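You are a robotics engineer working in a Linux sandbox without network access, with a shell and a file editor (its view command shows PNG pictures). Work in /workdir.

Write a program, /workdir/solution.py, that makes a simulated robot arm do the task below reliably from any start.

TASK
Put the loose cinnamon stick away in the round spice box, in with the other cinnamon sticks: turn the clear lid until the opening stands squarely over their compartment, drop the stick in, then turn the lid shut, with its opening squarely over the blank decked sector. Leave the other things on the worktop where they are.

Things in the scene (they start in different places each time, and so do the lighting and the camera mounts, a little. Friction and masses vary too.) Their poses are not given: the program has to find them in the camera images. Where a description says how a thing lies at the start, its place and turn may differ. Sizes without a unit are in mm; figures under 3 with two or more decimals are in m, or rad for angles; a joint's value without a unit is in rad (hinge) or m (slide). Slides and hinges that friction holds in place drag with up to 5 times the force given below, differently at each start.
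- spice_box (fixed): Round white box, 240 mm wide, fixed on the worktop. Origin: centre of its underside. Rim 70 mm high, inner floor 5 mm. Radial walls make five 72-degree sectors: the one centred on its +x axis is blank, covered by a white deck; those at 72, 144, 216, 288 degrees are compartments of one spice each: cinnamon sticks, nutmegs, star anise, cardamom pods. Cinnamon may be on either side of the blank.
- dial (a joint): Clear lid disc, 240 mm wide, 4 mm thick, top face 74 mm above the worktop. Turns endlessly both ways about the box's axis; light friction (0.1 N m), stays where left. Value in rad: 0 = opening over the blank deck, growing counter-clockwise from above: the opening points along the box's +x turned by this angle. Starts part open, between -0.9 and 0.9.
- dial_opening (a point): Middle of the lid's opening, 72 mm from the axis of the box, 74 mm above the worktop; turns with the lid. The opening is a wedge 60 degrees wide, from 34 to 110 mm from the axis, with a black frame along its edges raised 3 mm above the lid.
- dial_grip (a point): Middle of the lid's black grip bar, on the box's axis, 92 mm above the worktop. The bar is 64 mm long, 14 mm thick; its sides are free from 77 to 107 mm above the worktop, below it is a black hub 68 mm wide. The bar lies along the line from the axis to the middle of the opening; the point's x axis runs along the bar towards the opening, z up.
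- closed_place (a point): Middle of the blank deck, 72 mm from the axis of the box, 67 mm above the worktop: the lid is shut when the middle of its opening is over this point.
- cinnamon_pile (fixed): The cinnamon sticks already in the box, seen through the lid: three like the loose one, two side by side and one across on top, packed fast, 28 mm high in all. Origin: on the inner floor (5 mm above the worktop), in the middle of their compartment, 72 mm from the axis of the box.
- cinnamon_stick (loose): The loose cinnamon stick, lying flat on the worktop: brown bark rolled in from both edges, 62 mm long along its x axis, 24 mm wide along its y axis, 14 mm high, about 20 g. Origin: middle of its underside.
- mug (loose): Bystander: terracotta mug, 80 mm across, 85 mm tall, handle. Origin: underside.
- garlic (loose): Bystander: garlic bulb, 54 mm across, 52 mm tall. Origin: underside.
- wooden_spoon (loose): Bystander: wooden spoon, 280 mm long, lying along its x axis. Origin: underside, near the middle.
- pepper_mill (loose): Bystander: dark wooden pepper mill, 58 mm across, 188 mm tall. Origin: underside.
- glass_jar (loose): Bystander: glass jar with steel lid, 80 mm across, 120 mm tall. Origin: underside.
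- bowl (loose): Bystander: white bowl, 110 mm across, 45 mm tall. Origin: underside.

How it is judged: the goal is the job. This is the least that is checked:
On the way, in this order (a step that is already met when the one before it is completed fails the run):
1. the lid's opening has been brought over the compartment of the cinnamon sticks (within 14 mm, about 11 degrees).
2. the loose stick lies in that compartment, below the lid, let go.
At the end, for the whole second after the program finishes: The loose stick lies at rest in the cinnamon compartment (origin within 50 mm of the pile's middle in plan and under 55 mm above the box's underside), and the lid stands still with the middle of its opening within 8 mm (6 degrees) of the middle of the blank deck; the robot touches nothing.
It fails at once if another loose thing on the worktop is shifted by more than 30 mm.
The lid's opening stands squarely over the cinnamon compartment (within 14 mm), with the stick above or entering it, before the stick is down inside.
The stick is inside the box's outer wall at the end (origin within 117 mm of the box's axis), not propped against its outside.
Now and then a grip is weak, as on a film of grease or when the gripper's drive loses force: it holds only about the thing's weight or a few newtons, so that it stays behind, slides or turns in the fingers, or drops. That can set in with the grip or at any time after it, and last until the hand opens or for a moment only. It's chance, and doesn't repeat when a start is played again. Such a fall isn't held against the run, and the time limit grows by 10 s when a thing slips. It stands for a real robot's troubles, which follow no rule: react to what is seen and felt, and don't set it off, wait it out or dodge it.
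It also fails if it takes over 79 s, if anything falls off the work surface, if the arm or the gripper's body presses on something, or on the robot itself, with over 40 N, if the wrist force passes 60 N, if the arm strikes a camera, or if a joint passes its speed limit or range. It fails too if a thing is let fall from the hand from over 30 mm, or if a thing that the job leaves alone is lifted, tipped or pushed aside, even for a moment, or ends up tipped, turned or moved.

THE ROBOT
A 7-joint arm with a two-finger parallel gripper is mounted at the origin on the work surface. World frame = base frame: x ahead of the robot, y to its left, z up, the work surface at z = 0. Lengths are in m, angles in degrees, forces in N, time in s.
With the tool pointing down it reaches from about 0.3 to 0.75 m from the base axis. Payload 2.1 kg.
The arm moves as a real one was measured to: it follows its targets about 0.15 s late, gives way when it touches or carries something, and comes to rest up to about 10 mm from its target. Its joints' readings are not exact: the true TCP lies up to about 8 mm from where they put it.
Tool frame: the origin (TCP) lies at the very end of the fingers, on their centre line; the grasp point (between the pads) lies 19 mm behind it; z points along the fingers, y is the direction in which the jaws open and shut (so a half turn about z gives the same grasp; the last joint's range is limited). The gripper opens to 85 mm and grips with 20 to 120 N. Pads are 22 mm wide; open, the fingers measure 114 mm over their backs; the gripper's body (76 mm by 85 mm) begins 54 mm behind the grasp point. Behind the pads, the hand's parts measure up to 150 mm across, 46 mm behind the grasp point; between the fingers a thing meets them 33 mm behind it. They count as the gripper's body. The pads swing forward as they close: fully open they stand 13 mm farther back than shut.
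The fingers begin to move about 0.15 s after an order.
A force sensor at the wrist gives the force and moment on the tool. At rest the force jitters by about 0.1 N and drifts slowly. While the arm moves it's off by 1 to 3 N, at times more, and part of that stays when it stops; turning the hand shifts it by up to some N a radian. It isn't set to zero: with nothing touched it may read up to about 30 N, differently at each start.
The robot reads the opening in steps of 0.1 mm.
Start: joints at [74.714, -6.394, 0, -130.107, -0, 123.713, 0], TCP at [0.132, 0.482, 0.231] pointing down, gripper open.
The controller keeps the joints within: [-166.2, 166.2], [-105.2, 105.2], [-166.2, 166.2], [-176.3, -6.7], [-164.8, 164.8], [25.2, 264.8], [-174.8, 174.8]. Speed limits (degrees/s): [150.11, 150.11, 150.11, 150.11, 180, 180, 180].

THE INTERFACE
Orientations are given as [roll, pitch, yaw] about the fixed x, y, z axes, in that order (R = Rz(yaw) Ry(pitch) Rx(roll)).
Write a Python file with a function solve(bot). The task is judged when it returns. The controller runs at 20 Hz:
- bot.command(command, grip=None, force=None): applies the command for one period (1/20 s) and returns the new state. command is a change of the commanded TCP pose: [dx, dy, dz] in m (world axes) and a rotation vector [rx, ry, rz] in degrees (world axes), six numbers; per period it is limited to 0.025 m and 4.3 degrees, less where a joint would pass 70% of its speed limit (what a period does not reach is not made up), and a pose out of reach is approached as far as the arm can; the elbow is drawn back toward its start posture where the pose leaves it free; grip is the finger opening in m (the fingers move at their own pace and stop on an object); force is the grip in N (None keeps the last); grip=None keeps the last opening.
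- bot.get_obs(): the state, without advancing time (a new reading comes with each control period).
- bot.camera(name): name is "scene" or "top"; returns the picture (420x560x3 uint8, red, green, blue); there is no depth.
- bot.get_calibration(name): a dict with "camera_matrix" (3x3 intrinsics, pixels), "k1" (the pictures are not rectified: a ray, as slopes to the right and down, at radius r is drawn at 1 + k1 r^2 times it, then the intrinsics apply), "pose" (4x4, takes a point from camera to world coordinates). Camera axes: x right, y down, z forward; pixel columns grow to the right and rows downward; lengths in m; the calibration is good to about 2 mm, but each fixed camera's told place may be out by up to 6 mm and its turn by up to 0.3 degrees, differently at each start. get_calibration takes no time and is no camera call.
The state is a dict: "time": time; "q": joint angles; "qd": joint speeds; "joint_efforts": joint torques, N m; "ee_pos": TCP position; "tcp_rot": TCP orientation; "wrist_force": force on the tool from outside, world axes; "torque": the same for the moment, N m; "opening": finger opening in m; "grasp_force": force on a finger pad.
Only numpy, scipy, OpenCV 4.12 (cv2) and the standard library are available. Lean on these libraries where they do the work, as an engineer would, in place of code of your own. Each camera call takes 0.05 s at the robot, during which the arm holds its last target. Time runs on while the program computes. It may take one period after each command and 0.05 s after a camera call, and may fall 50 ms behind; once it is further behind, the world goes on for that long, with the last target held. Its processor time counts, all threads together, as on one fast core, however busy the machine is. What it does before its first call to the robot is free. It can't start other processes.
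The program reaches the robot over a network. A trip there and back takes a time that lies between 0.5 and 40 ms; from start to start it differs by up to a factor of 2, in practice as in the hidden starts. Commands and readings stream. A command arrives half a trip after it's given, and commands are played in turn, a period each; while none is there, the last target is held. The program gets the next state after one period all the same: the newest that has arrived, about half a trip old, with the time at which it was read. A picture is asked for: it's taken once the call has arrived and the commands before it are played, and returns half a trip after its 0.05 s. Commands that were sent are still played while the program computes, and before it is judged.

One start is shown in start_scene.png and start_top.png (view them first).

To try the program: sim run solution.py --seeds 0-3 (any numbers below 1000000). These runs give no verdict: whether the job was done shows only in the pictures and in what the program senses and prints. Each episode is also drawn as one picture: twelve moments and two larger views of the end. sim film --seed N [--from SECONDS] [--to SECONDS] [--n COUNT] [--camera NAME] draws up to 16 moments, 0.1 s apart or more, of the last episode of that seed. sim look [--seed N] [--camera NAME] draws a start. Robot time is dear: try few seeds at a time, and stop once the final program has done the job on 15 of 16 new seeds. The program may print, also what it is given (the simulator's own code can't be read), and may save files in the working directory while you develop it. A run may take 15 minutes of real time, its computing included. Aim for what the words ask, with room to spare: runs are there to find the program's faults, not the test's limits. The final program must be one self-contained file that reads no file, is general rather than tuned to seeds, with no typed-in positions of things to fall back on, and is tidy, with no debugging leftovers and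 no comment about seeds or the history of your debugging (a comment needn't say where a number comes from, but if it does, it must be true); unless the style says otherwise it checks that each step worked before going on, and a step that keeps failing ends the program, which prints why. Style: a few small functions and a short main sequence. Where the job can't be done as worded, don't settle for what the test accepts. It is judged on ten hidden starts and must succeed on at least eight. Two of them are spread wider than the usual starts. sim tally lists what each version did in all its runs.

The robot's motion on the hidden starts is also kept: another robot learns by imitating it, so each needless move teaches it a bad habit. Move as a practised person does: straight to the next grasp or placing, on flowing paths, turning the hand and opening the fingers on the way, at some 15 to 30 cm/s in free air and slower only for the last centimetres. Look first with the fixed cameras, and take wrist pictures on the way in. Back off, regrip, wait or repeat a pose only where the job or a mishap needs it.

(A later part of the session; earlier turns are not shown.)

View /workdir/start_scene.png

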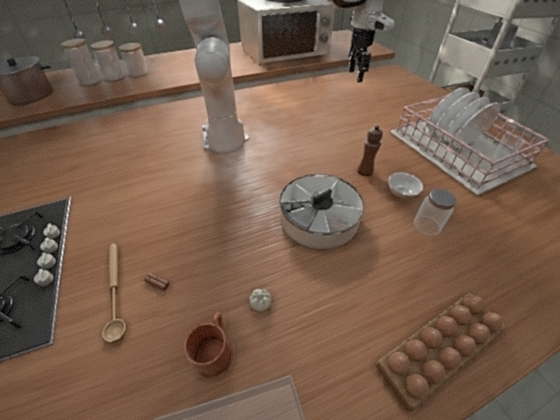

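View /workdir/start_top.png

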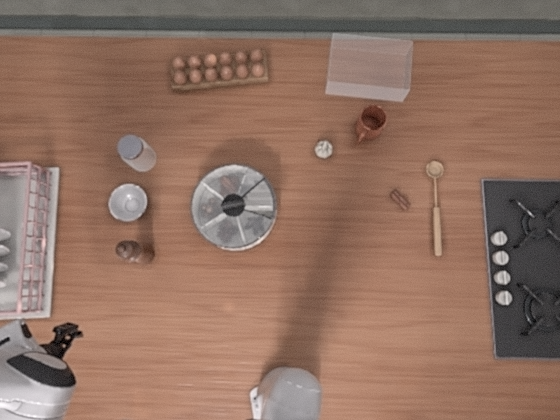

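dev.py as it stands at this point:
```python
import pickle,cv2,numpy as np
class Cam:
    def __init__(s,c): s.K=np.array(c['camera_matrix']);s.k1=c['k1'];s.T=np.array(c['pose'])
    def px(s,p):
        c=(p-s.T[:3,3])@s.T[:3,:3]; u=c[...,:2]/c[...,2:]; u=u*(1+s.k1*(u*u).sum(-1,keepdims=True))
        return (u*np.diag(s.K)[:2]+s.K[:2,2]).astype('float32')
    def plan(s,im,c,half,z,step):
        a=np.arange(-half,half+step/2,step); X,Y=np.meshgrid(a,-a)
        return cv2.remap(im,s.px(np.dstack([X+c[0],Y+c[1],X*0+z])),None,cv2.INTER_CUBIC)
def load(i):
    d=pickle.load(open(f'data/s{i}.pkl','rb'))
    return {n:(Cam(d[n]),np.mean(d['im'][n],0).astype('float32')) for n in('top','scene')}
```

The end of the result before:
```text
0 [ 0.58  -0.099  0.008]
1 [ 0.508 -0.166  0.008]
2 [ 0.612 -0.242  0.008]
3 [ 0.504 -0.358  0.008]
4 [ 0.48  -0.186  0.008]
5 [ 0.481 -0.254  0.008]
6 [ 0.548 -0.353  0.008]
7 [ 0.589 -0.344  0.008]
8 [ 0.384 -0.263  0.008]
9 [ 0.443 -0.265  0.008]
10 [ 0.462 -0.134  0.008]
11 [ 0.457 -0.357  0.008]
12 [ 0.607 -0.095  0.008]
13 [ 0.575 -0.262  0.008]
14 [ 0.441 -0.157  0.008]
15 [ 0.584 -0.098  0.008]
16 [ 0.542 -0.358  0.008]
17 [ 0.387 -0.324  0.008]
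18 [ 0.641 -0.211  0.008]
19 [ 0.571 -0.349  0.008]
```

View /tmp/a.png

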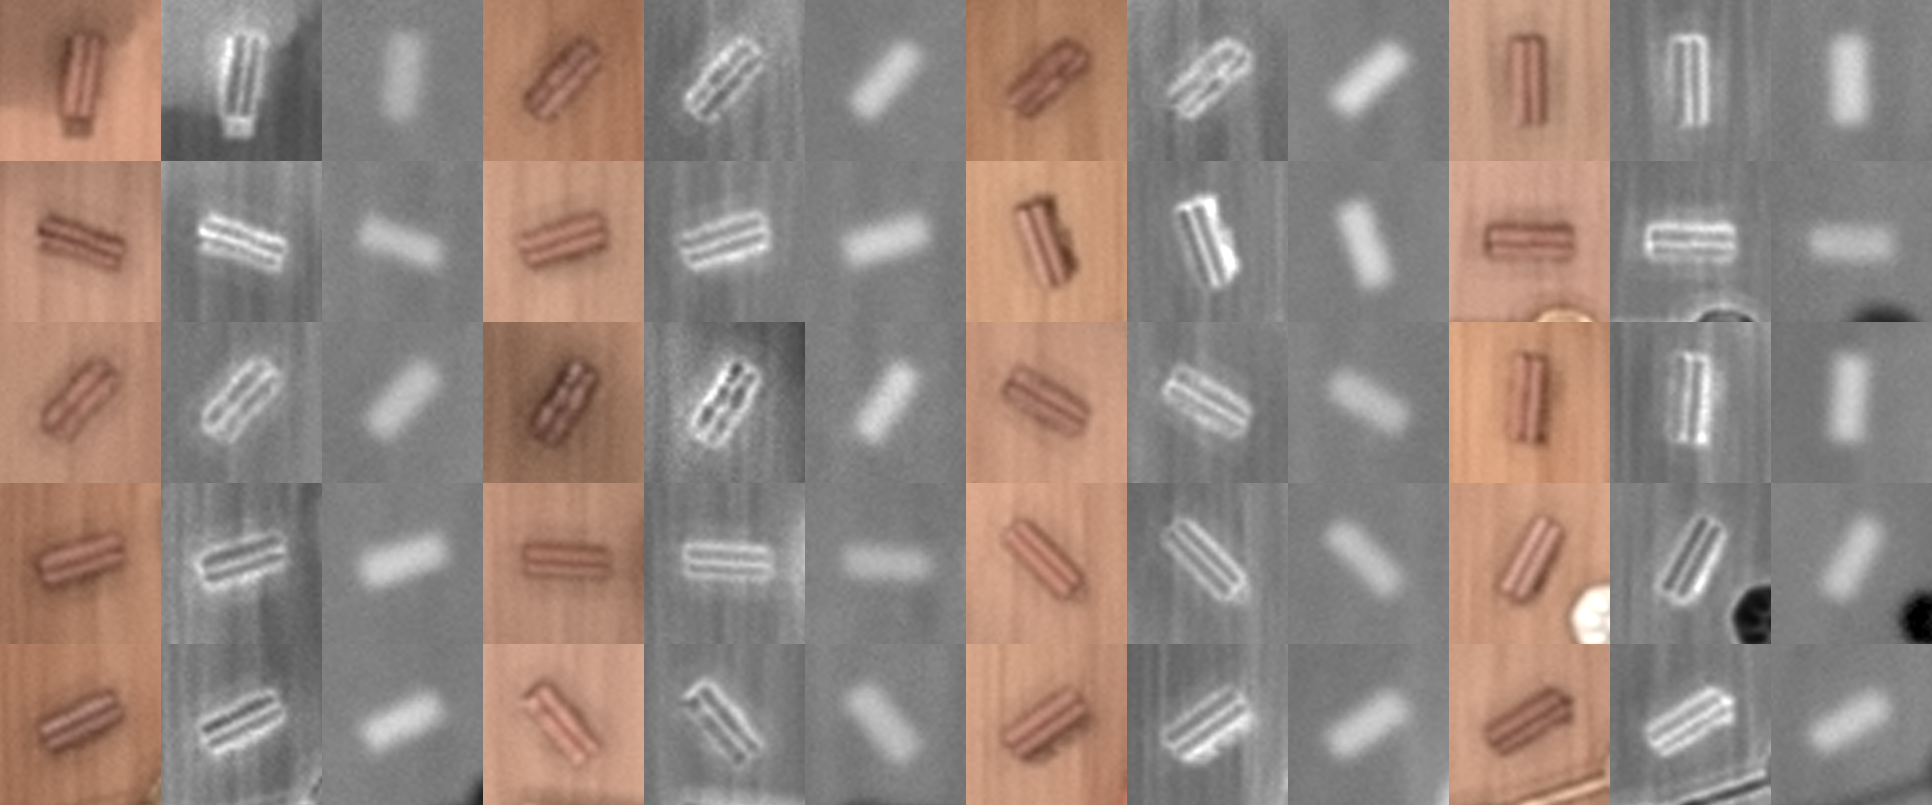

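```bash
cd /workdir; cat > perc.py <<'E'
import cv2
import numpy as np
from scipy import ndimage, optimize
from scipy.spatial.transform import Rotation

BOX_R, HUB_R, OPENING_R = 0.120, 0.034, 0.072
WALL_Z, LID_Z, FRAME_Z, PILE_Z = 0.070, 0.074, 0.076, 0.033
STICK_L, STICK_W, STICK_H = 0.062, 0.024, 0.014
SECTOR = 72
DEGREES = np.arange(360)

class Failure(Exception): pass

def wrap(angle, period=360):
    return (angle + period / 2) % period - period / 2

def heading(angle):
    return np.stack([np.cos(np.radians(angle)), np.sin(np.radians(angle))], -1)

class View:
    def __init__(self, calibration, image):
        self.K, self.k1, self.pose = np.array(calibration["camera_matrix"]), calibration["k1"], np.array(calibration["pose"])
        self.image = image
    def sample(self, xy, z):
        points = np.dstack([xy, np.full(xy.shape[:2], z)])
        rays = (points - self.pose[:3, 3]) @ self.pose[:3, :3]
        slopes = rays[..., :2] / rays[..., 2:]
        slopes *= 1 + self.k1 * (slopes ** 2).sum(-1, keepdims=True)
        pixels = slopes * np.diag(self.K)[:2] + self.K[:2, 2]
        return cv2.remap(self.image, pixels.astype(np.float32), None, cv2.INTER_CUBIC, borderMode=cv2.BORDER_REPLICATE)
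    def polar(self, centre, radii, z):
        return self.sample(centre + heading(DEGREES)[:, None] * radii[:, None], z)

def grid(centre, half, step):
    ticks = np.arange(-half, half, step)
    return centre + np.dstack(np.meshgrid(ticks, ticks, indexing="ij"))

def find_box(view):
    step = 0.005
    xy = grid(np.array([0.5, 0.0]), 0.5, step)
    rgb = view.sample(xy, LID_Z)
    grey = np.clip(1 - (rgb[..., 0] - rgb[..., 2]) / (0.3 * rgb[..., 0] + 1), 0, 1)
    r = np.linalg.norm(grid(0, 0.1501, step), axis=-1)
    disc, ring = r < BOX_R, (r > BOX_R) & (r < 0.15)
    score = cv2.filter2D(grey, -1, disc / disc.sum() - ring / ring.sum())
    print(round(score.max(),2),end=' ')
    return xy.reshape(-1, 2)[score.argmax()]

def fit_circle(view, centre, radius, z, span, response):
    radii = radius + np.arange(-span, span, 0.0005)
    light = np.log(view.polar(centre, radii, z).mean(-1).clip(5))
    edge = centre + heading(DEGREES) * radii[response(light).argmax(1), None]
    fit = optimize.least_squares(lambda c: 1000*(np.linalg.norm(edge - c[:2], axis=1) - c[2]), [*centre,radius], loss="cauchy", f_scale=0.7)
    return fit.x, np.mean(np.abs(fit.fun)<1.5)

def ridges(view, centre, z):
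    light = np.log(view.polar(centre, np.arange(0.048, 0.108, 0.002), z).mean(-1).clip(5))
    return light
E
cat > v4.py <<'E'
from dev import *
from perc import *
for i in range(20):
    d=pickle.load(open(f'data/s{i}.pkl','rb'));print(i,end=': ')
    for n in('top','scene'):
        v=View(d[n],np.mean(d['im'][n][:2],0).astype('f'))
        c=find_box(v)
        dark=lambda l:ndimage.gaussian_filter(l,(2,4),order=(0,2),mode=('wrap','nearest'))
        up=lambda l:ndimage.gaussian_filter(l,(2,3),order=(0,1),mode=('wrap','nearest'))
        a,q=fit_circle(v,c,.119,.073,.014,dark)
        a,q=fit_circle(v,a[:2],.119,.073,.007,dark)
        b,q2=fit_circle(v,a[:2],.034,.076,.007,up)
        print(((a[:2]-c)*1e3).round(0),(a*1e3).round(1),round(q,2),'hub',((b-[*a[:2],0])*1e3).round(1),round(q2,2),end=' | ')
    print()
E
python3 v4.py
```

```text
0: 0.87 [ 5. -3.] [494.7  97.  118.7] 0.69 hub [-1.7  2.5 32. ] 0.81 | 0.81 [-3.  1.] [502.4  91.4 118.3] 0.84 hub [ 2.5 -0.2 32.4] 0.71 | 
1: 0.86 [-1.  0.] [604.5  30.2 121.9] 0.61 hub [ 1.1  0.3 31.9] 0.95 | 0.73 [-2.  0.] [602.5  30.2 120.9] 0.62 hub [ 1.1  0.2 33.2] 0.89 | 
2: 0.85 [ 6. -1.] [561.1 108.6 120. ] 0.52 hub [-2.7  1.1 31.9] 0.88 | 0.8 [-4.  1.] [551.5 110.9 119.7] 0.73 hub [ 0.7 -1.7 32.7] 0.59 | 
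3: 0.83 [ 6. -2.] [570.8 153.2 119.8] 0.6 hub [-2.8  1.6 31.9] 0.89 | 0.73 [-1.  2.] [569.4 157.  119.1] 0.63 hub [ 1.  -1.3 32.6] 0.81 | 
4: 0.79 [2. 2.] [592.  252.4 118.6] 0.75 hub [-1.2 -2.5 31.7] 0.83 | 0.7 [-2.  0.] [587.5 255.2 120.1] 0.7 hub [ 0.2 -2.4 34.5] 0.53 | 
5: 0.86 [6. 4.] [625.7 179.  119. ] 0.72 hub [-1.7 -1.  32.1] 0.9 | 0.66 [ 1. -1.] [625.5 178.7 119.3] 0.87 hub [ 2.2 -2.2 32.2] 0.6 | 
6: 0.76 [4. 2.] [543.7  97.1 119.5] 0.79 hub [-2.3 -1.9 32.4] 0.99 | 0.67 [-0.  0.] [539.6  95.5 119.5] 0.85 hub [ 1.7 -2.9 32.9] 0.68 | 
7: 0.86 [3. 4.] [582.5 228.7 120.1] 0.66 hub [-0.8 -1.8 31.9] 0.87 | 0.67 [ 3. -4.] [582.8 231.  119.8] 0.51 hub [ 1.6 -2.5 32.1] 0.62 | 
8: 0.82 [ 2. -0.] [502.2 189.7 118.9] 0.65 hub [-0.8  1.7 31.5] 0.82 | 0.67 [0. 0.] [510.2 190.4 118.8] 0.59 hub [-1.7 -0.7 35.3] 0.5 | 
9: 0.86 [4. 1.] [603.9 136.1 118.5] 0.82 hub [-2.1  1.2 31.5] 0.94 | 0.66 [-1.  1.] [593.9 136.1 119.6] 0.75 hub [-0.3 -1.7 33.4] 0.79 | 
10: 0.83 [6. 1.] [580.7  41.  119.1] 0.71 hub [-0.8 -1.1 32.2] 0.96 | 0.7 [ 0. -3.] [585.3  42.4 120.1] 0.58 hub [ 1.4 -2.  32.9] 0.74 | 
11: 0.82 [ 3. -2.] [563.  137.7 118.8] 0.61 hub [-2.8  0.7 32. ] 0.88 | 0.76 [-4.  3.] [566.1 132.7 118.9] 0.89 hub [-0.1 -1.7 33.5] 0.76 | 
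12: 0.87 [1. 1.] [621.4 215.9 119.6] 0.72 hub [-1.3 -0.3 31.9] 0.96 | 0.72 [ 1. -3.] [626.2 206.7 117.8] 0.87 hub [-0.3  0.9 36.4] 0.47 | 
13: 0.84 [1. 2.] [570.9 182.2 118.8] 0.59 hub [ 1.7 -3.8 32.3] 0.91 | 0.69 [ 1. -3.] [566.4 171.6 118.9] 0.89 hub [ 0.7 -2.2 34.2] 0.6 | 
14: 0.84 [-1.  2.] [573.8 142.2 122.2] 0.63 hub [ 0.5  0.6 31.8] 0.94 | 0.56 [-2.  1.] [573.  141.5 119.7] 0.83 hub [-0.8 -1.7 34.7] 0.75 | 
15: 0.78 [5. 2.] [624.9 266.6 119.5] 0.78 hub [-1.8 -0.7 32.3] 0.88 | 0.75 [-1. -1.] [624.3 263.8 118.5] 0.67 hub [ 2.  -3.2 32.4] 0.73 | 
16: 0.92 [4. 2.] [478.7 116.8 119. ] 0.64 hub [ 0.2 -1.8 31.6] 0.9 | 0.75 [-4.  0.] [491.4 120.4 118.4] 0.84 hub [ 2.3 -0.6 33.6] 0.64 | 
17: 0.82 [3. 3.] [518.3 -26.6 118.8] 0.73 hub [-1.1 -2.  31.9] 0.9 | 0.74 [ 2. -1.] [526.8 -31.3 120.4] 0.72 hub [ 1.9 -1.5 32.6] 0.74 | 
18: 0.88 [5. 3.] [595.3 212.7 118.3] 0.69 hub [-1.9 -0.8 31.7] 0.78 | 0.59 [-0.  1.] [599.7 211.4 118.7] 0.66 hub [-1.2 -1.2 34.5] 0.61 | 
19: 0.85 [3. 3.] [438.3 238.3 118.6] 0.92 hub [-2.2 -0.3 32.3] 0.97 | 0.78 [-1.  1.] [429.1 236.5 119.6] 0.79 hub [ 0.8 -2.8 33.2] 0.76 |
```

```bash
cd /workdir; cat > v4.py <<'E'
from dev import *
from perc import *
A=[]
for i in range(20):
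    d=pickle.load(open(f'data/s{i}.pkl','rb'));print(i,end=': ')
    W=[];F=[]
    for n in('top','scene'):
        v=View(d[n],np.mean(d['im'][n][:2],0).astype('f'))
        c=find_box(v)
        dark=lambda l:ndimage.gaussian_filter(l,(2,4),order=(0,2),mode=('wrap','nearest'))
        up=lambda l:ndimage.gaussian_filter(l,(2,3),order=(0,1),mode=('wrap','nearest'))
        if n=='top':
            a,q=fit_circle(v,c,.034,.076,.012,up); a,q=fit_circle(v,a[:2],.033,.076,.005,up);top=v;ct=a[:2]
        else:
            a,q=fit_circle(v,c,.119,.073,.014,dark);a,q=fit_circle(v,a[:2],.119,.073,.007,dark)
        c=a[:2]
        w=-ndimage.gaussian_filter1d(ridges(v,c,.070),1.5,axis=0,order=2,mode='wrap')
        w=np.clip(w,-.02,.02).mean(1).reshape(5,72).mean(0);W.append(w)
        f=ndimage.gaussian_filter1d(ridges(v,c,.076),1.5,axis=0,order=2,mode='wrap')
        f=np.clip(f,-.05,.05).mean(1)
        ff=np.array([np.roll(f,h)+np.roll(f,-h) for h in(30,31,32)]);hh,o=np.unravel_index(ff.argmax(),ff.shape);F.append(ff)
        print(n,'wall',w.argmax(),round(w.max()*1e3),'open',o,hh,round(ff.max()*1e3),round(ff[:,abs(wrap(DEGREES-o))>6].max()*1e3),end=' | ')
    w=sum(W).argmax();o=sum(F).max(0).argmax()
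    mids=w+36+72*np.arange(5)
    p=top.polar(ct,np.arange(.05,.098,.002),.025)
    red=((p[...,0]-p[...,1])/p.mean(-1)); red-=np.median(red)
    print(w,o,mids,[round(1e3*float(np.clip(red[(m+np.arange(-20,21))%360],0,.15).mean())) for m in mids])
E
python3 v4.py
```

```text
0: 0.87 top wall 53 20 open 139 1 58 57 | 0.81 scene wall 54 16 open 138 2 82 50 | 54 138 [ 90 162 234 306 378] [2, 1, 95, 27, 28]
1: 0.86 top wall 6 12 open 146 1 71 46 | 0.73 scene wall 6 12 open 147 2 98 49 | 6 147 [ 42 114 186 258 330] [10, 121, 0, 0, 14]
2: 0.85 top wall 33 16 open 215 2 95 53 | 0.8 scene wall 33 19 open 216 2 94 53 | 33 215 [ 69 141 213 285 357] [18, 72, 1, 0, 18]
3: 0.83 top wall 65 16 open 77 0 71 51 | 0.73 scene wall 65 15 open 77 2 98 57 | 65 77 [101 173 245 317 389] [96, 19, 17, 0, 0]
4: 0.79 top wall 29 18 open 255 1 69 52 | 0.7 scene wall 29 9 open 257 0 99 50 | 29 256 [ 65 137 209 281 353] [18, 0, 1, 140, 17]
5: 0.86 top wall 31 16 open 260 1 98 57 | 0.66 scene wall 31 17 open 261 2 78 48 | 31 260 [ 67 139 211 283 355] [23, 8, 46, 1, 0]
6: 0.76 top wall 63 18 open 277 1 68 42 | 0.67 scene wall 63 14 open 278 1 98 56 | 63 277 [ 99 171 243 315 387] [19, 31, 86, 0, 1]
7: 0.86 top wall 9 16 open 226 1 83 50 | 0.67 scene wall 9 7 open 227 2 100 51 | 9 227 [ 45 117 189 261 333] [10, 8, 11, 1, 55]
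8: 0.82 top wall 68 12 open 68 1 96 54 | 0.67 scene wall 34 8 open 65 1 98 52 | 67 67 [103 175 247 319 391] [1, 51, 11, 12, 9]
9: 0.86 top wall 64 15 open 129 1 82 52 | 0.66 scene wall 64 15 open 129 1 78 51 | 64 129 [100 172 244 316 388] [1, 0, 25, 11, 55]
10: 0.83 top wall 53 15 open 270 1 81 54 | 0.7 scene wall 53 11 open 271 1 99 50 | 53 270 [ 89 161 233 305 377] [16, 0, 1, 113, 19]
11: 0.82 top wall 10 19 open 160 2 66 64 | 0.76 scene wall 10 19 open 161 2 84 51 | 10 160 [ 46 118 190 262 334] [31, 15, 0, 91, 16]
12: 0.87 top wall 64 19 open 291 1 84 55 | 0.72 scene wall 64 19 open 24 0 51 50 | 64 291 [100 172 244 316 388] [9, 71, 0, 26, 23]
13: 0.84 top wall 22 16 open 303 1 71 47 | 0.69 scene wall 22 17 open 351 1 67 46 | 22 303 [ 58 130 202 274 346] [15, 15, 81, 1, 19]
14: 0.84 top wall 21 16 open 169 1 78 53 | 0.56 scene wall 22 16 open 172 2 65 46 | 22 171 [ 58 130 202 274 346] [0, 1, 103, 23, 14]
15: 0.78 top wall 16 20 open 239 2 57 41 | 0.75 scene wall 16 18 open 241 1 95 50 | 16 240 [ 52 124 196 268 340] [19, 0, 3, 134, 17]
16: 0.92 top wall 54 17 open 285 1 95 54 | 0.75 scene wall 53 14 open 286 0 72 42 | 53 285 [ 89 161 233 305 377] [14, 9, 58, 2, 0]
17: 0.82 top wall 60 12 open 309 1 90 51 | 0.74 scene wall 61 6 open 309 1 81 54 | 60 309 [ 96 168 240 312 384] [17, 14, 0, 2, 59]
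18: 0.88 top wall 30 16 open 221 0 69 50 | 0.59 scene wall 29 15 open 224 1 92 62 | 30 224 [ 66 138 210 282 354] [11, 0, 2, 66, 18]
19: 0.85 top wall 21 18 open 159 2 61 50 | 0.78 scene wall 21 12 open 161 2 94 50 | 21 160 [ 57 129 201 273 345] [21, 42, 2, 78, 9]
```

```bash
cd /workdir; cat > exp1_tail.py <<'E'
import pickle
def solve(bot):
    v=View(bot.get_calibration('top'),bot.camera('top').astype('f'))
    up=lambda l:ndimage.gaussian_filter(l,(2,3),order=(0,1),mode=('wrap','nearest'))
    c=find_box(v);a,q=fit_circle(v,c,.034,.076,.012,up); a,q=fit_circle(v,a[:2],.033,.076,.005,up);c=a[:2]
    f=np.clip(ndimage.gaussian_filter1d(ridges(v,c,.076),1.5,axis=0,order=2,mode='wrap'),-.05,.05).mean(1)
    o=(np.roll(f,31)+np.roll(f,-31)).argmax()
    s=bot.get_obs();cmd=np.r_[s['ee_pos'],s['tcp_rot'][2]];log=[];pics=[]
    def go(p,T,hold=.5,grip=None,force=None):
        p=np.array(p,float);p0=cmd.copy();n=int(T*20)
        for k in range(1,n+1+int(hold*20)):
            u=min(k/n,1);r=p0+(p-p0)*u**3*(10-15*u+6*u*u);d=r-cmd;cmd[:]=r
            s=bot.command([*d[:3],0,0,d[3]],grip,force);log.append((r,s))
        print(round(s['time'],2),((s['ee_pos']-p[:3])*1e3).round(1),s['tcp_rot'].round(1),round(p[3],1),s['wrist_force'].round(1),s['torque'].round(2),s['opening'],s['grasp_force'])
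        pics.append((s,bot.camera('scene'),bot.camera('top')))
    y=wrap(o-20,180)+20
    go([*c,.235,y],2.5,grip=.05)
    go([*c,.09,y],1.3)
    go([*c,.09,y],.3,.8,grip=0,force=40)
    go([*c,.09,y-72],1.5)
    go([*(c+heading(y-72+90)*.004),.09,y-72],.4)
    go([*(c-heading(y-72+90)*.004),.09,y-72],.4)
    go([*c,.09,y-72],.4)
    go([*c,.09,y-72],.3,grip=.045)
    go([*c,.16,y-72],1)
    go([.45,-.1,.16,0],1.5)
    go([.45,-.1,.02,0],1.2)
    for z in(.008,.002,-.004):
        go([.45,-.1,z,0],.3,.3)
    go([.45,-.1,.1,0],1)
    pickle.dump((log,pics,c,o),open('data/e1.pkl','wb'))
E
cat perc.py exp1_tail.py > exp1.py; sim run exp1.py --seeds 2
cat > plot.py <<'E'
import numpy as np,cv2
def plot(t,panels,fn='/tmp/p.png',W=1800,H=220):
    out=[]
    for name,Y in panels.items():
        Y=np.array(Y,float).reshape(len(t),-1);im=np.full((H,W,3),255,'uint8');lo,hi=Y.min(),Y.max()+1e-9
        X=(t-t[0])/(t[-1]-t[0])*(W-70)+60;f=lambda y:H-10-(y-lo)/(hi-lo)*(H-20)
        for s in range(int(t[0])+1,int(t[-1])+1):
            x=int(np.interp(s,t,X));cv2.line(im,(x,0),(x,H),(225,)*3);cv2.putText(im,str(s),(x,H-2),0,.35,(0,0,0))
        for y in np.linspace(lo,hi,5):cv2.putText(im,f'{y:.3g}',(0,int(f(y))+4),0,.4,(0,0,0))
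        cv2.line(im,(60,int(f(0))),(W,int(f(0))),(180,)*3)
        for k in range(Y.shape[1]):cv2.polylines(im,[np.c_[X,f(Y[:,k])].astype('int32')],False,[(0,0,255),(0,160,0),(255,0,0),(0,0,0)][k%4],1,cv2.LINE_AA)
        cv2.putText(im,name,(70,15),0,.55,(0,0,0));im[-1]=0;out.append(im)
    cv2.imwrite(fn,np.vstack(out))
E
python3 -c "
import pickle,numpy as np
from plot import plot
log,pics,c,o=pickle.load(open('data/e1.pkl','rb'))
g=lambda k:np.array([s[k] for r,s in log]);R=np.array([r for r,s in log]);t=g('time')
Rd=np.array([np.interp(t-.15,t,R[:,k]) for k in range(4)]).T
plot(t,{'pos':g('ee_pos'),'err':1e3*(g('ee_pos')-Rd[:,:3]),'rot':np.c_[g('tcp_rot')[:,0]%360-180,g('tcp_rot')[:,1],g('tcp_rot')[:,2]-Rd[:,3]],'F':g('wrist_force')-g('wrist_force')[0],'T':g('torque')-g('torque')[0],'open':np.c_[g('opening')*1e3,g('grasp_force')]})
"
```

View /tmp/p.png

```text
seed 2: ran (24.07 s)
  peaks (forces smoothed over 0.04 s; joint_speed as a share of its limit): {'wrist_N': 13.04, 'joint_speed': 0.46}
  printed:
    0.85 3.08 [ 0.6 -1.4 -0.9] [178.9  -0.7  34.8] 35.0 [ -0.6  -3.1 -10.5] [ 0.19  0.1  -0.03] 0.050008000000000004 0.0
    5.06 [-3.5 -2.  -0.7] [179.8   1.3  34.6] 35.0 [ -0.6  -3.  -10.5] [ 0.19  0.05 -0.03] 0.050008000000000004 0.0
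    6.34 [-2.  -2.9 -0.9] [-179.7    0.8   34.4] 35.0 [-3.1 -5.5 -6.4] [-0.98  0.47 -0.24] 0.013300000000000001 42.42240607738495
    8.53 [-2.1  1.4 -0.8] [179.6   0.5 -34.6] -37.0 [  0.6  -1.4 -14.8] [ 1.42 -0.92  0.37] 0.013300000000000001 39.24752354621887
    9.62 [-4.4 -1.5 -0.9] [179.8   0.8 -35.1] -37.0 [-5.2 -5.8 -6. ] [-0.09  0.58  0.39] 0.013300000000000001 40.403046011924744
    10.7 [ 0.4  4.7 -0.9] [180.    1.  -35.2] -37.0 [-2.8 -1.6 -7.6] [ 0.76 -0.12  0.3 ] 0.013300000000000001 40.15186965465546
    11.78 [-2.   1.6 -0.9] [179.9   0.9 -35.2] -37.0 [-2.4 -3.5 -7.5] [ 0.43 -0.24  0.32] 0.013300000000000001 40.08720338344574
    12.77 [-2.2  1.3 -1.2] [179.8   0.9 -35.9] -37.0 [ -1.1  -3.  -10.5] [ 0.19 -0.19  0.01] 0.044954 0.0
    14.46 [ 2.6  3.1 -2.8] [-179.     0.   -35.8] -37.0 [ -1.   -2.7 -10.6] [ 0.18 -0.17  0.01] 0.044954 0.0
    16.64 [ 0.2  3.3 -2.7] [-179.2    1.4   -0.4] 0.0 [ -0.7  -3.  -10.6] [ 0.21 -0.08 -0.  ] 0.044954 0.0
    18.52 [-4.7  0.4  0.4] [179.6   1.    0.3] 0.0 [ -1.   -2.8 -10.6] [ 0.24 -0.07 -0.02] 0.044954 0.0
    19.31 [-6.5  1.   1.2] [179.7   1.2   0.3] 0.0 [ -0.8  -3.1 -10.8] [ 0.23 -0.06 -0.01] 0.044954 0.0
    20.09 [-6.3  1.3  2.3] [179.7   1.1   0.3] 0.0 [ -1.   -3.  -10.6] [ 0.24 -0.07 -0.01] 0.044954 0.0
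    20.88 [-6.   1.4  5.4] [179.8   1.    0.2] 0.0 [-6.6 -1.6  0.4] [ 0.42  1.5  -0.15] 0.044954 5.537166831200011
    22.57 [ 4.1  2.5 -1.9] [-1.795e+02 -6.000e-01  1.000e-01] 0.0 [ -0.8  -3.2 -10.6] [ 0.22 -0.03 -0.01] 0.044954 0.0
seed 2 drawn, picture: /workdir/pics/film_21_2.png
1 run
```

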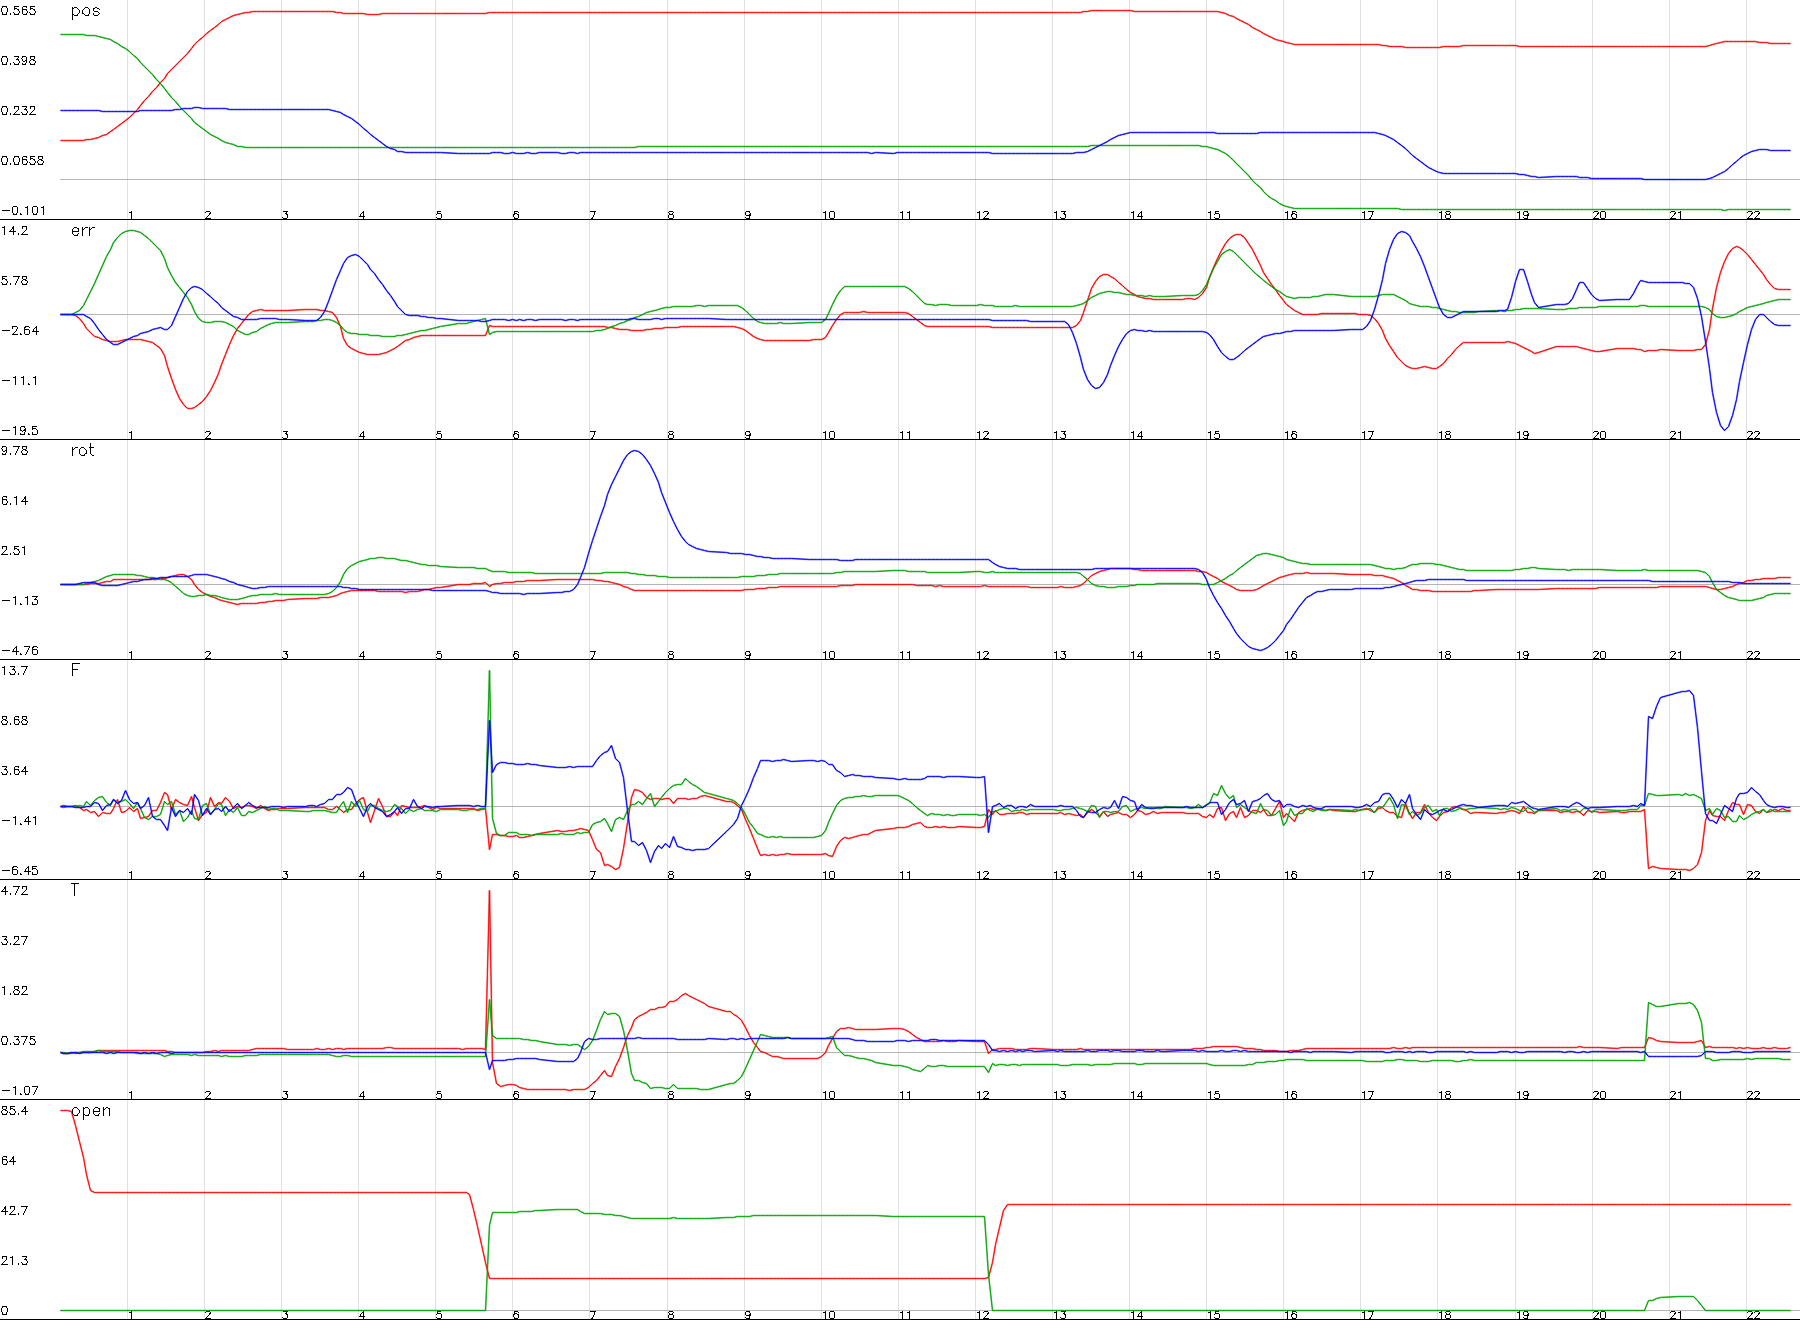

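```bash
cd /workdir; python3 -c "
import pickle,numpy as np,cv2
from scipy.spatial.transform import Rotation as Ro
log,pics,c,o=pickle.load(open('data/e1.pkl','rb'))
for r,s in log[::2]:
    if 5.4<s['time']<12.2: print(round(s['time'],2),((s['ee_pos']-[*c,0])*1e3).round(2),s['tcp_rot'].round(1),s['opening'])
A=[np.hstack([cv2.resize(pics[i][1][60:300,200:440],None,fx=2,fy=2,interpolation=cv2.INTER_CUBIC),cv2.resize(pics[i][2][60:300,150:390],None,fx=2,fy=2,interpolation=cv2.INTER_CUBIC)]) for i in(0,3,8,9)]
cv2.imwrite('/tmp/a.png',np.vstack([np.hstack(A[:2]),np.hstack(A[2:])])[...,::-1])
"
```

View /tmp/a.png

View /workdir/pics/film_21_2.png

```text
5.49 [-3.55 -1.23 88.94] [-180.     1.2   34.6] 0.042959000000000004
5.59 [-3.58 -0.91 88.86] [-179.9    1.2   34.6] 0.02793
5.69 [-1.89 -3.41 89.03] [179.9   1.   34.5] 0.013300000000000001
5.79 [-1.99 -2.94 89.07] [-179.9    0.9   34.4] 0.013300000000000001
5.89 [-2.   -2.94 89.05] [-179.9    0.9   34.4] 0.013300000000000001
5.99 [-1.99 -2.94 89.07] [-179.8    0.9   34.3] 0.013300000000000001
6.09 [-2.01 -2.91 89.05] [-179.8    0.9   34.3] 0.013300000000000001
6.19 [-2.01 -2.85 89.06] [-179.7    0.8   34.3] 0.013300000000000001
6.29 [-2.03 -2.9  89.04] [-179.7    0.8   34.4] 0.013300000000000001
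6.58 [-2.02 -2.91 89.06] [-179.6    0.8   34.4] 0.013300000000000001
6.68 [-2.03 -2.91 89.04] [-179.6    0.8   34.4] 0.013300000000000001
6.78 [-2.03 -2.88 89.07] [-179.6    0.8   34.5] 0.013300000000000001
6.88 [-2.02 -2.9  89.07] [-179.6    0.8   34.1] 0.013300000000000001
6.98 [-2.04 -2.89 89.07] [-179.6    0.8   33.1] 0.013300000000000001
7.08 [-2.06 -2.76 89.06] [-179.7    0.8   30.3] 0.013300000000000001
7.18 [-2.09 -2.52 89.11] [-179.8    0.8   25.7] 0.013300000000000001
7.28 [-2.3  -2.09 89.07] [-179.8    0.9   19.4] 0.013300000000000001
7.38 [-2.47 -1.62 89.08] [-180.     0.9   12. ] 0.013300000000000001
7.48 [-2.63 -1.12 89.12] [179.7   0.9   3.9] 0.013300000000000001
7.58 [-2.69 -0.6  89.23] [179.6   0.8  -4.4] 0.013300000000000001
7.68 [-2.66 -0.   89.19] [179.6   0.7 -12.4] 0.013300000000000001
7.78 [-2.57  0.51 89.2 ] [179.5   0.7 -19.6] 0.013300000000000001
7.88 [-2.38  0.87 89.22] [179.5   0.6 -25.4] 0.013300000000000001
7.98 [-2.26  1.13 89.22] [179.5   0.5 -29.6] 0.013300000000000001
8.08 [-2.15  1.27 89.23] [179.6   0.5 -32.2] 0.013300000000000001
8.18 [-2.1   1.31 89.23] [179.6   0.5 -33.5] 0.013300000000000001
8.28 [-2.07  1.35 89.26] [179.6   0.5 -34.1] 0.013300000000000001
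8.38 [-2.06  1.41 89.24] [179.6   0.5 -34.4] 0.013300000000000001
8.48 [-2.09  1.39 89.23] [179.6   0.5 -34.5] 0.013300000000000001
8.77 [-2.1   1.45 89.16] [179.6   0.5 -34.7] 0.013300000000000001
8.87 [-2.06  1.48 89.19] [179.6   0.5 -34.7] 0.013300000000000001
8.97 [-2.13  1.52 89.1 ] [179.6   0.5 -34.8] 0.013300000000000001
9.07 [-2.01  1.6  89.15] [179.6   0.6 -34.8] 0.013300000000000001
9.17 [-1.97  1.68 89.12] [179.7   0.6 -34.9] 0.013300000000000001
9.27 [-1.97  1.69 89.08] [179.7   0.7 -35. ] 0.013300000000000001
9.37 [-1.98  1.73 89.09] [179.8   0.7 -35.1] 0.013300000000000001
9.47 [-1.99  1.75 89.06] [179.8   0.8 -35.1] 0.013300000000000001
9.57 [-1.97  1.73 89.1 ] [179.8   0.8 -35.1] 0.013300000000000001
9.85 [-1.96  1.74 89.08] [179.8   0.8 -35.2] 0.013300000000000001
9.95 [-1.96  1.73 89.1 ] [179.8   0.8 -35.2] 0.013300000000000001
10.05 [-1.96  1.72 89.11] [179.8   0.8 -35.2] 0.013300000000000001
10.15 [-1.93  1.6  89.11] [179.9   0.8 -35.2] 0.013300000000000001
10.25 [-1.98  1.51 89.1 ] [179.9   0.9 -35.2] 0.013300000000000001
10.35 [-2.03  1.54 89.07] [179.9   0.9 -35.2] 0.013300000000000001
10.45 [-2.02  1.53 89.08] [180.    1.  -35.2] 0.013300000000000001
10.55 [-1.99  1.55 89.11] [180.    1.  -35.2] 0.013300000000000001
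10.65 [-2.05  1.5  89.05] [180.    1.  -35.2] 0.013300000000000001
10.93 [-2.06  1.49 89.05] [180.    1.  -35.2] 0.013300000000000001
11.03 [-2.04  1.53 89.07] [180.    1.  -35.2] 0.013300000000000001
11.13 [-2.05  1.53 89.09] [180.    1.  -35.2] 0.013300000000000001
11.23 [-2.06  1.58 89.09] [180.    1.  -35.2] 0.013300000000000001
11.33 [-2.08  1.56 89.07] [179.9   0.9 -35.2] 0.013300000000000001
11.43 [-2.05  1.59 89.07] [179.9   0.9 -35.2] 0.013300000000000001
11.53 [-2.02  1.58 89.13] [179.9   0.9 -35.2] 0.013300000000000001
11.63 [-2.04  1.57 89.08] [179.9   0.9 -35.2] 0.013300000000000001
11.73 [-2.05  1.56 89.07] [179.9   0.9 -35.2] 0.013300000000000001
12.02 [-2.04  1.54 89.07] [179.9   0.9 -35.2] 0.013300000000000001
12.12 [-2.02  1.54 89.09] [179.9   0.9 -35.2] 0.013300000000000001
```

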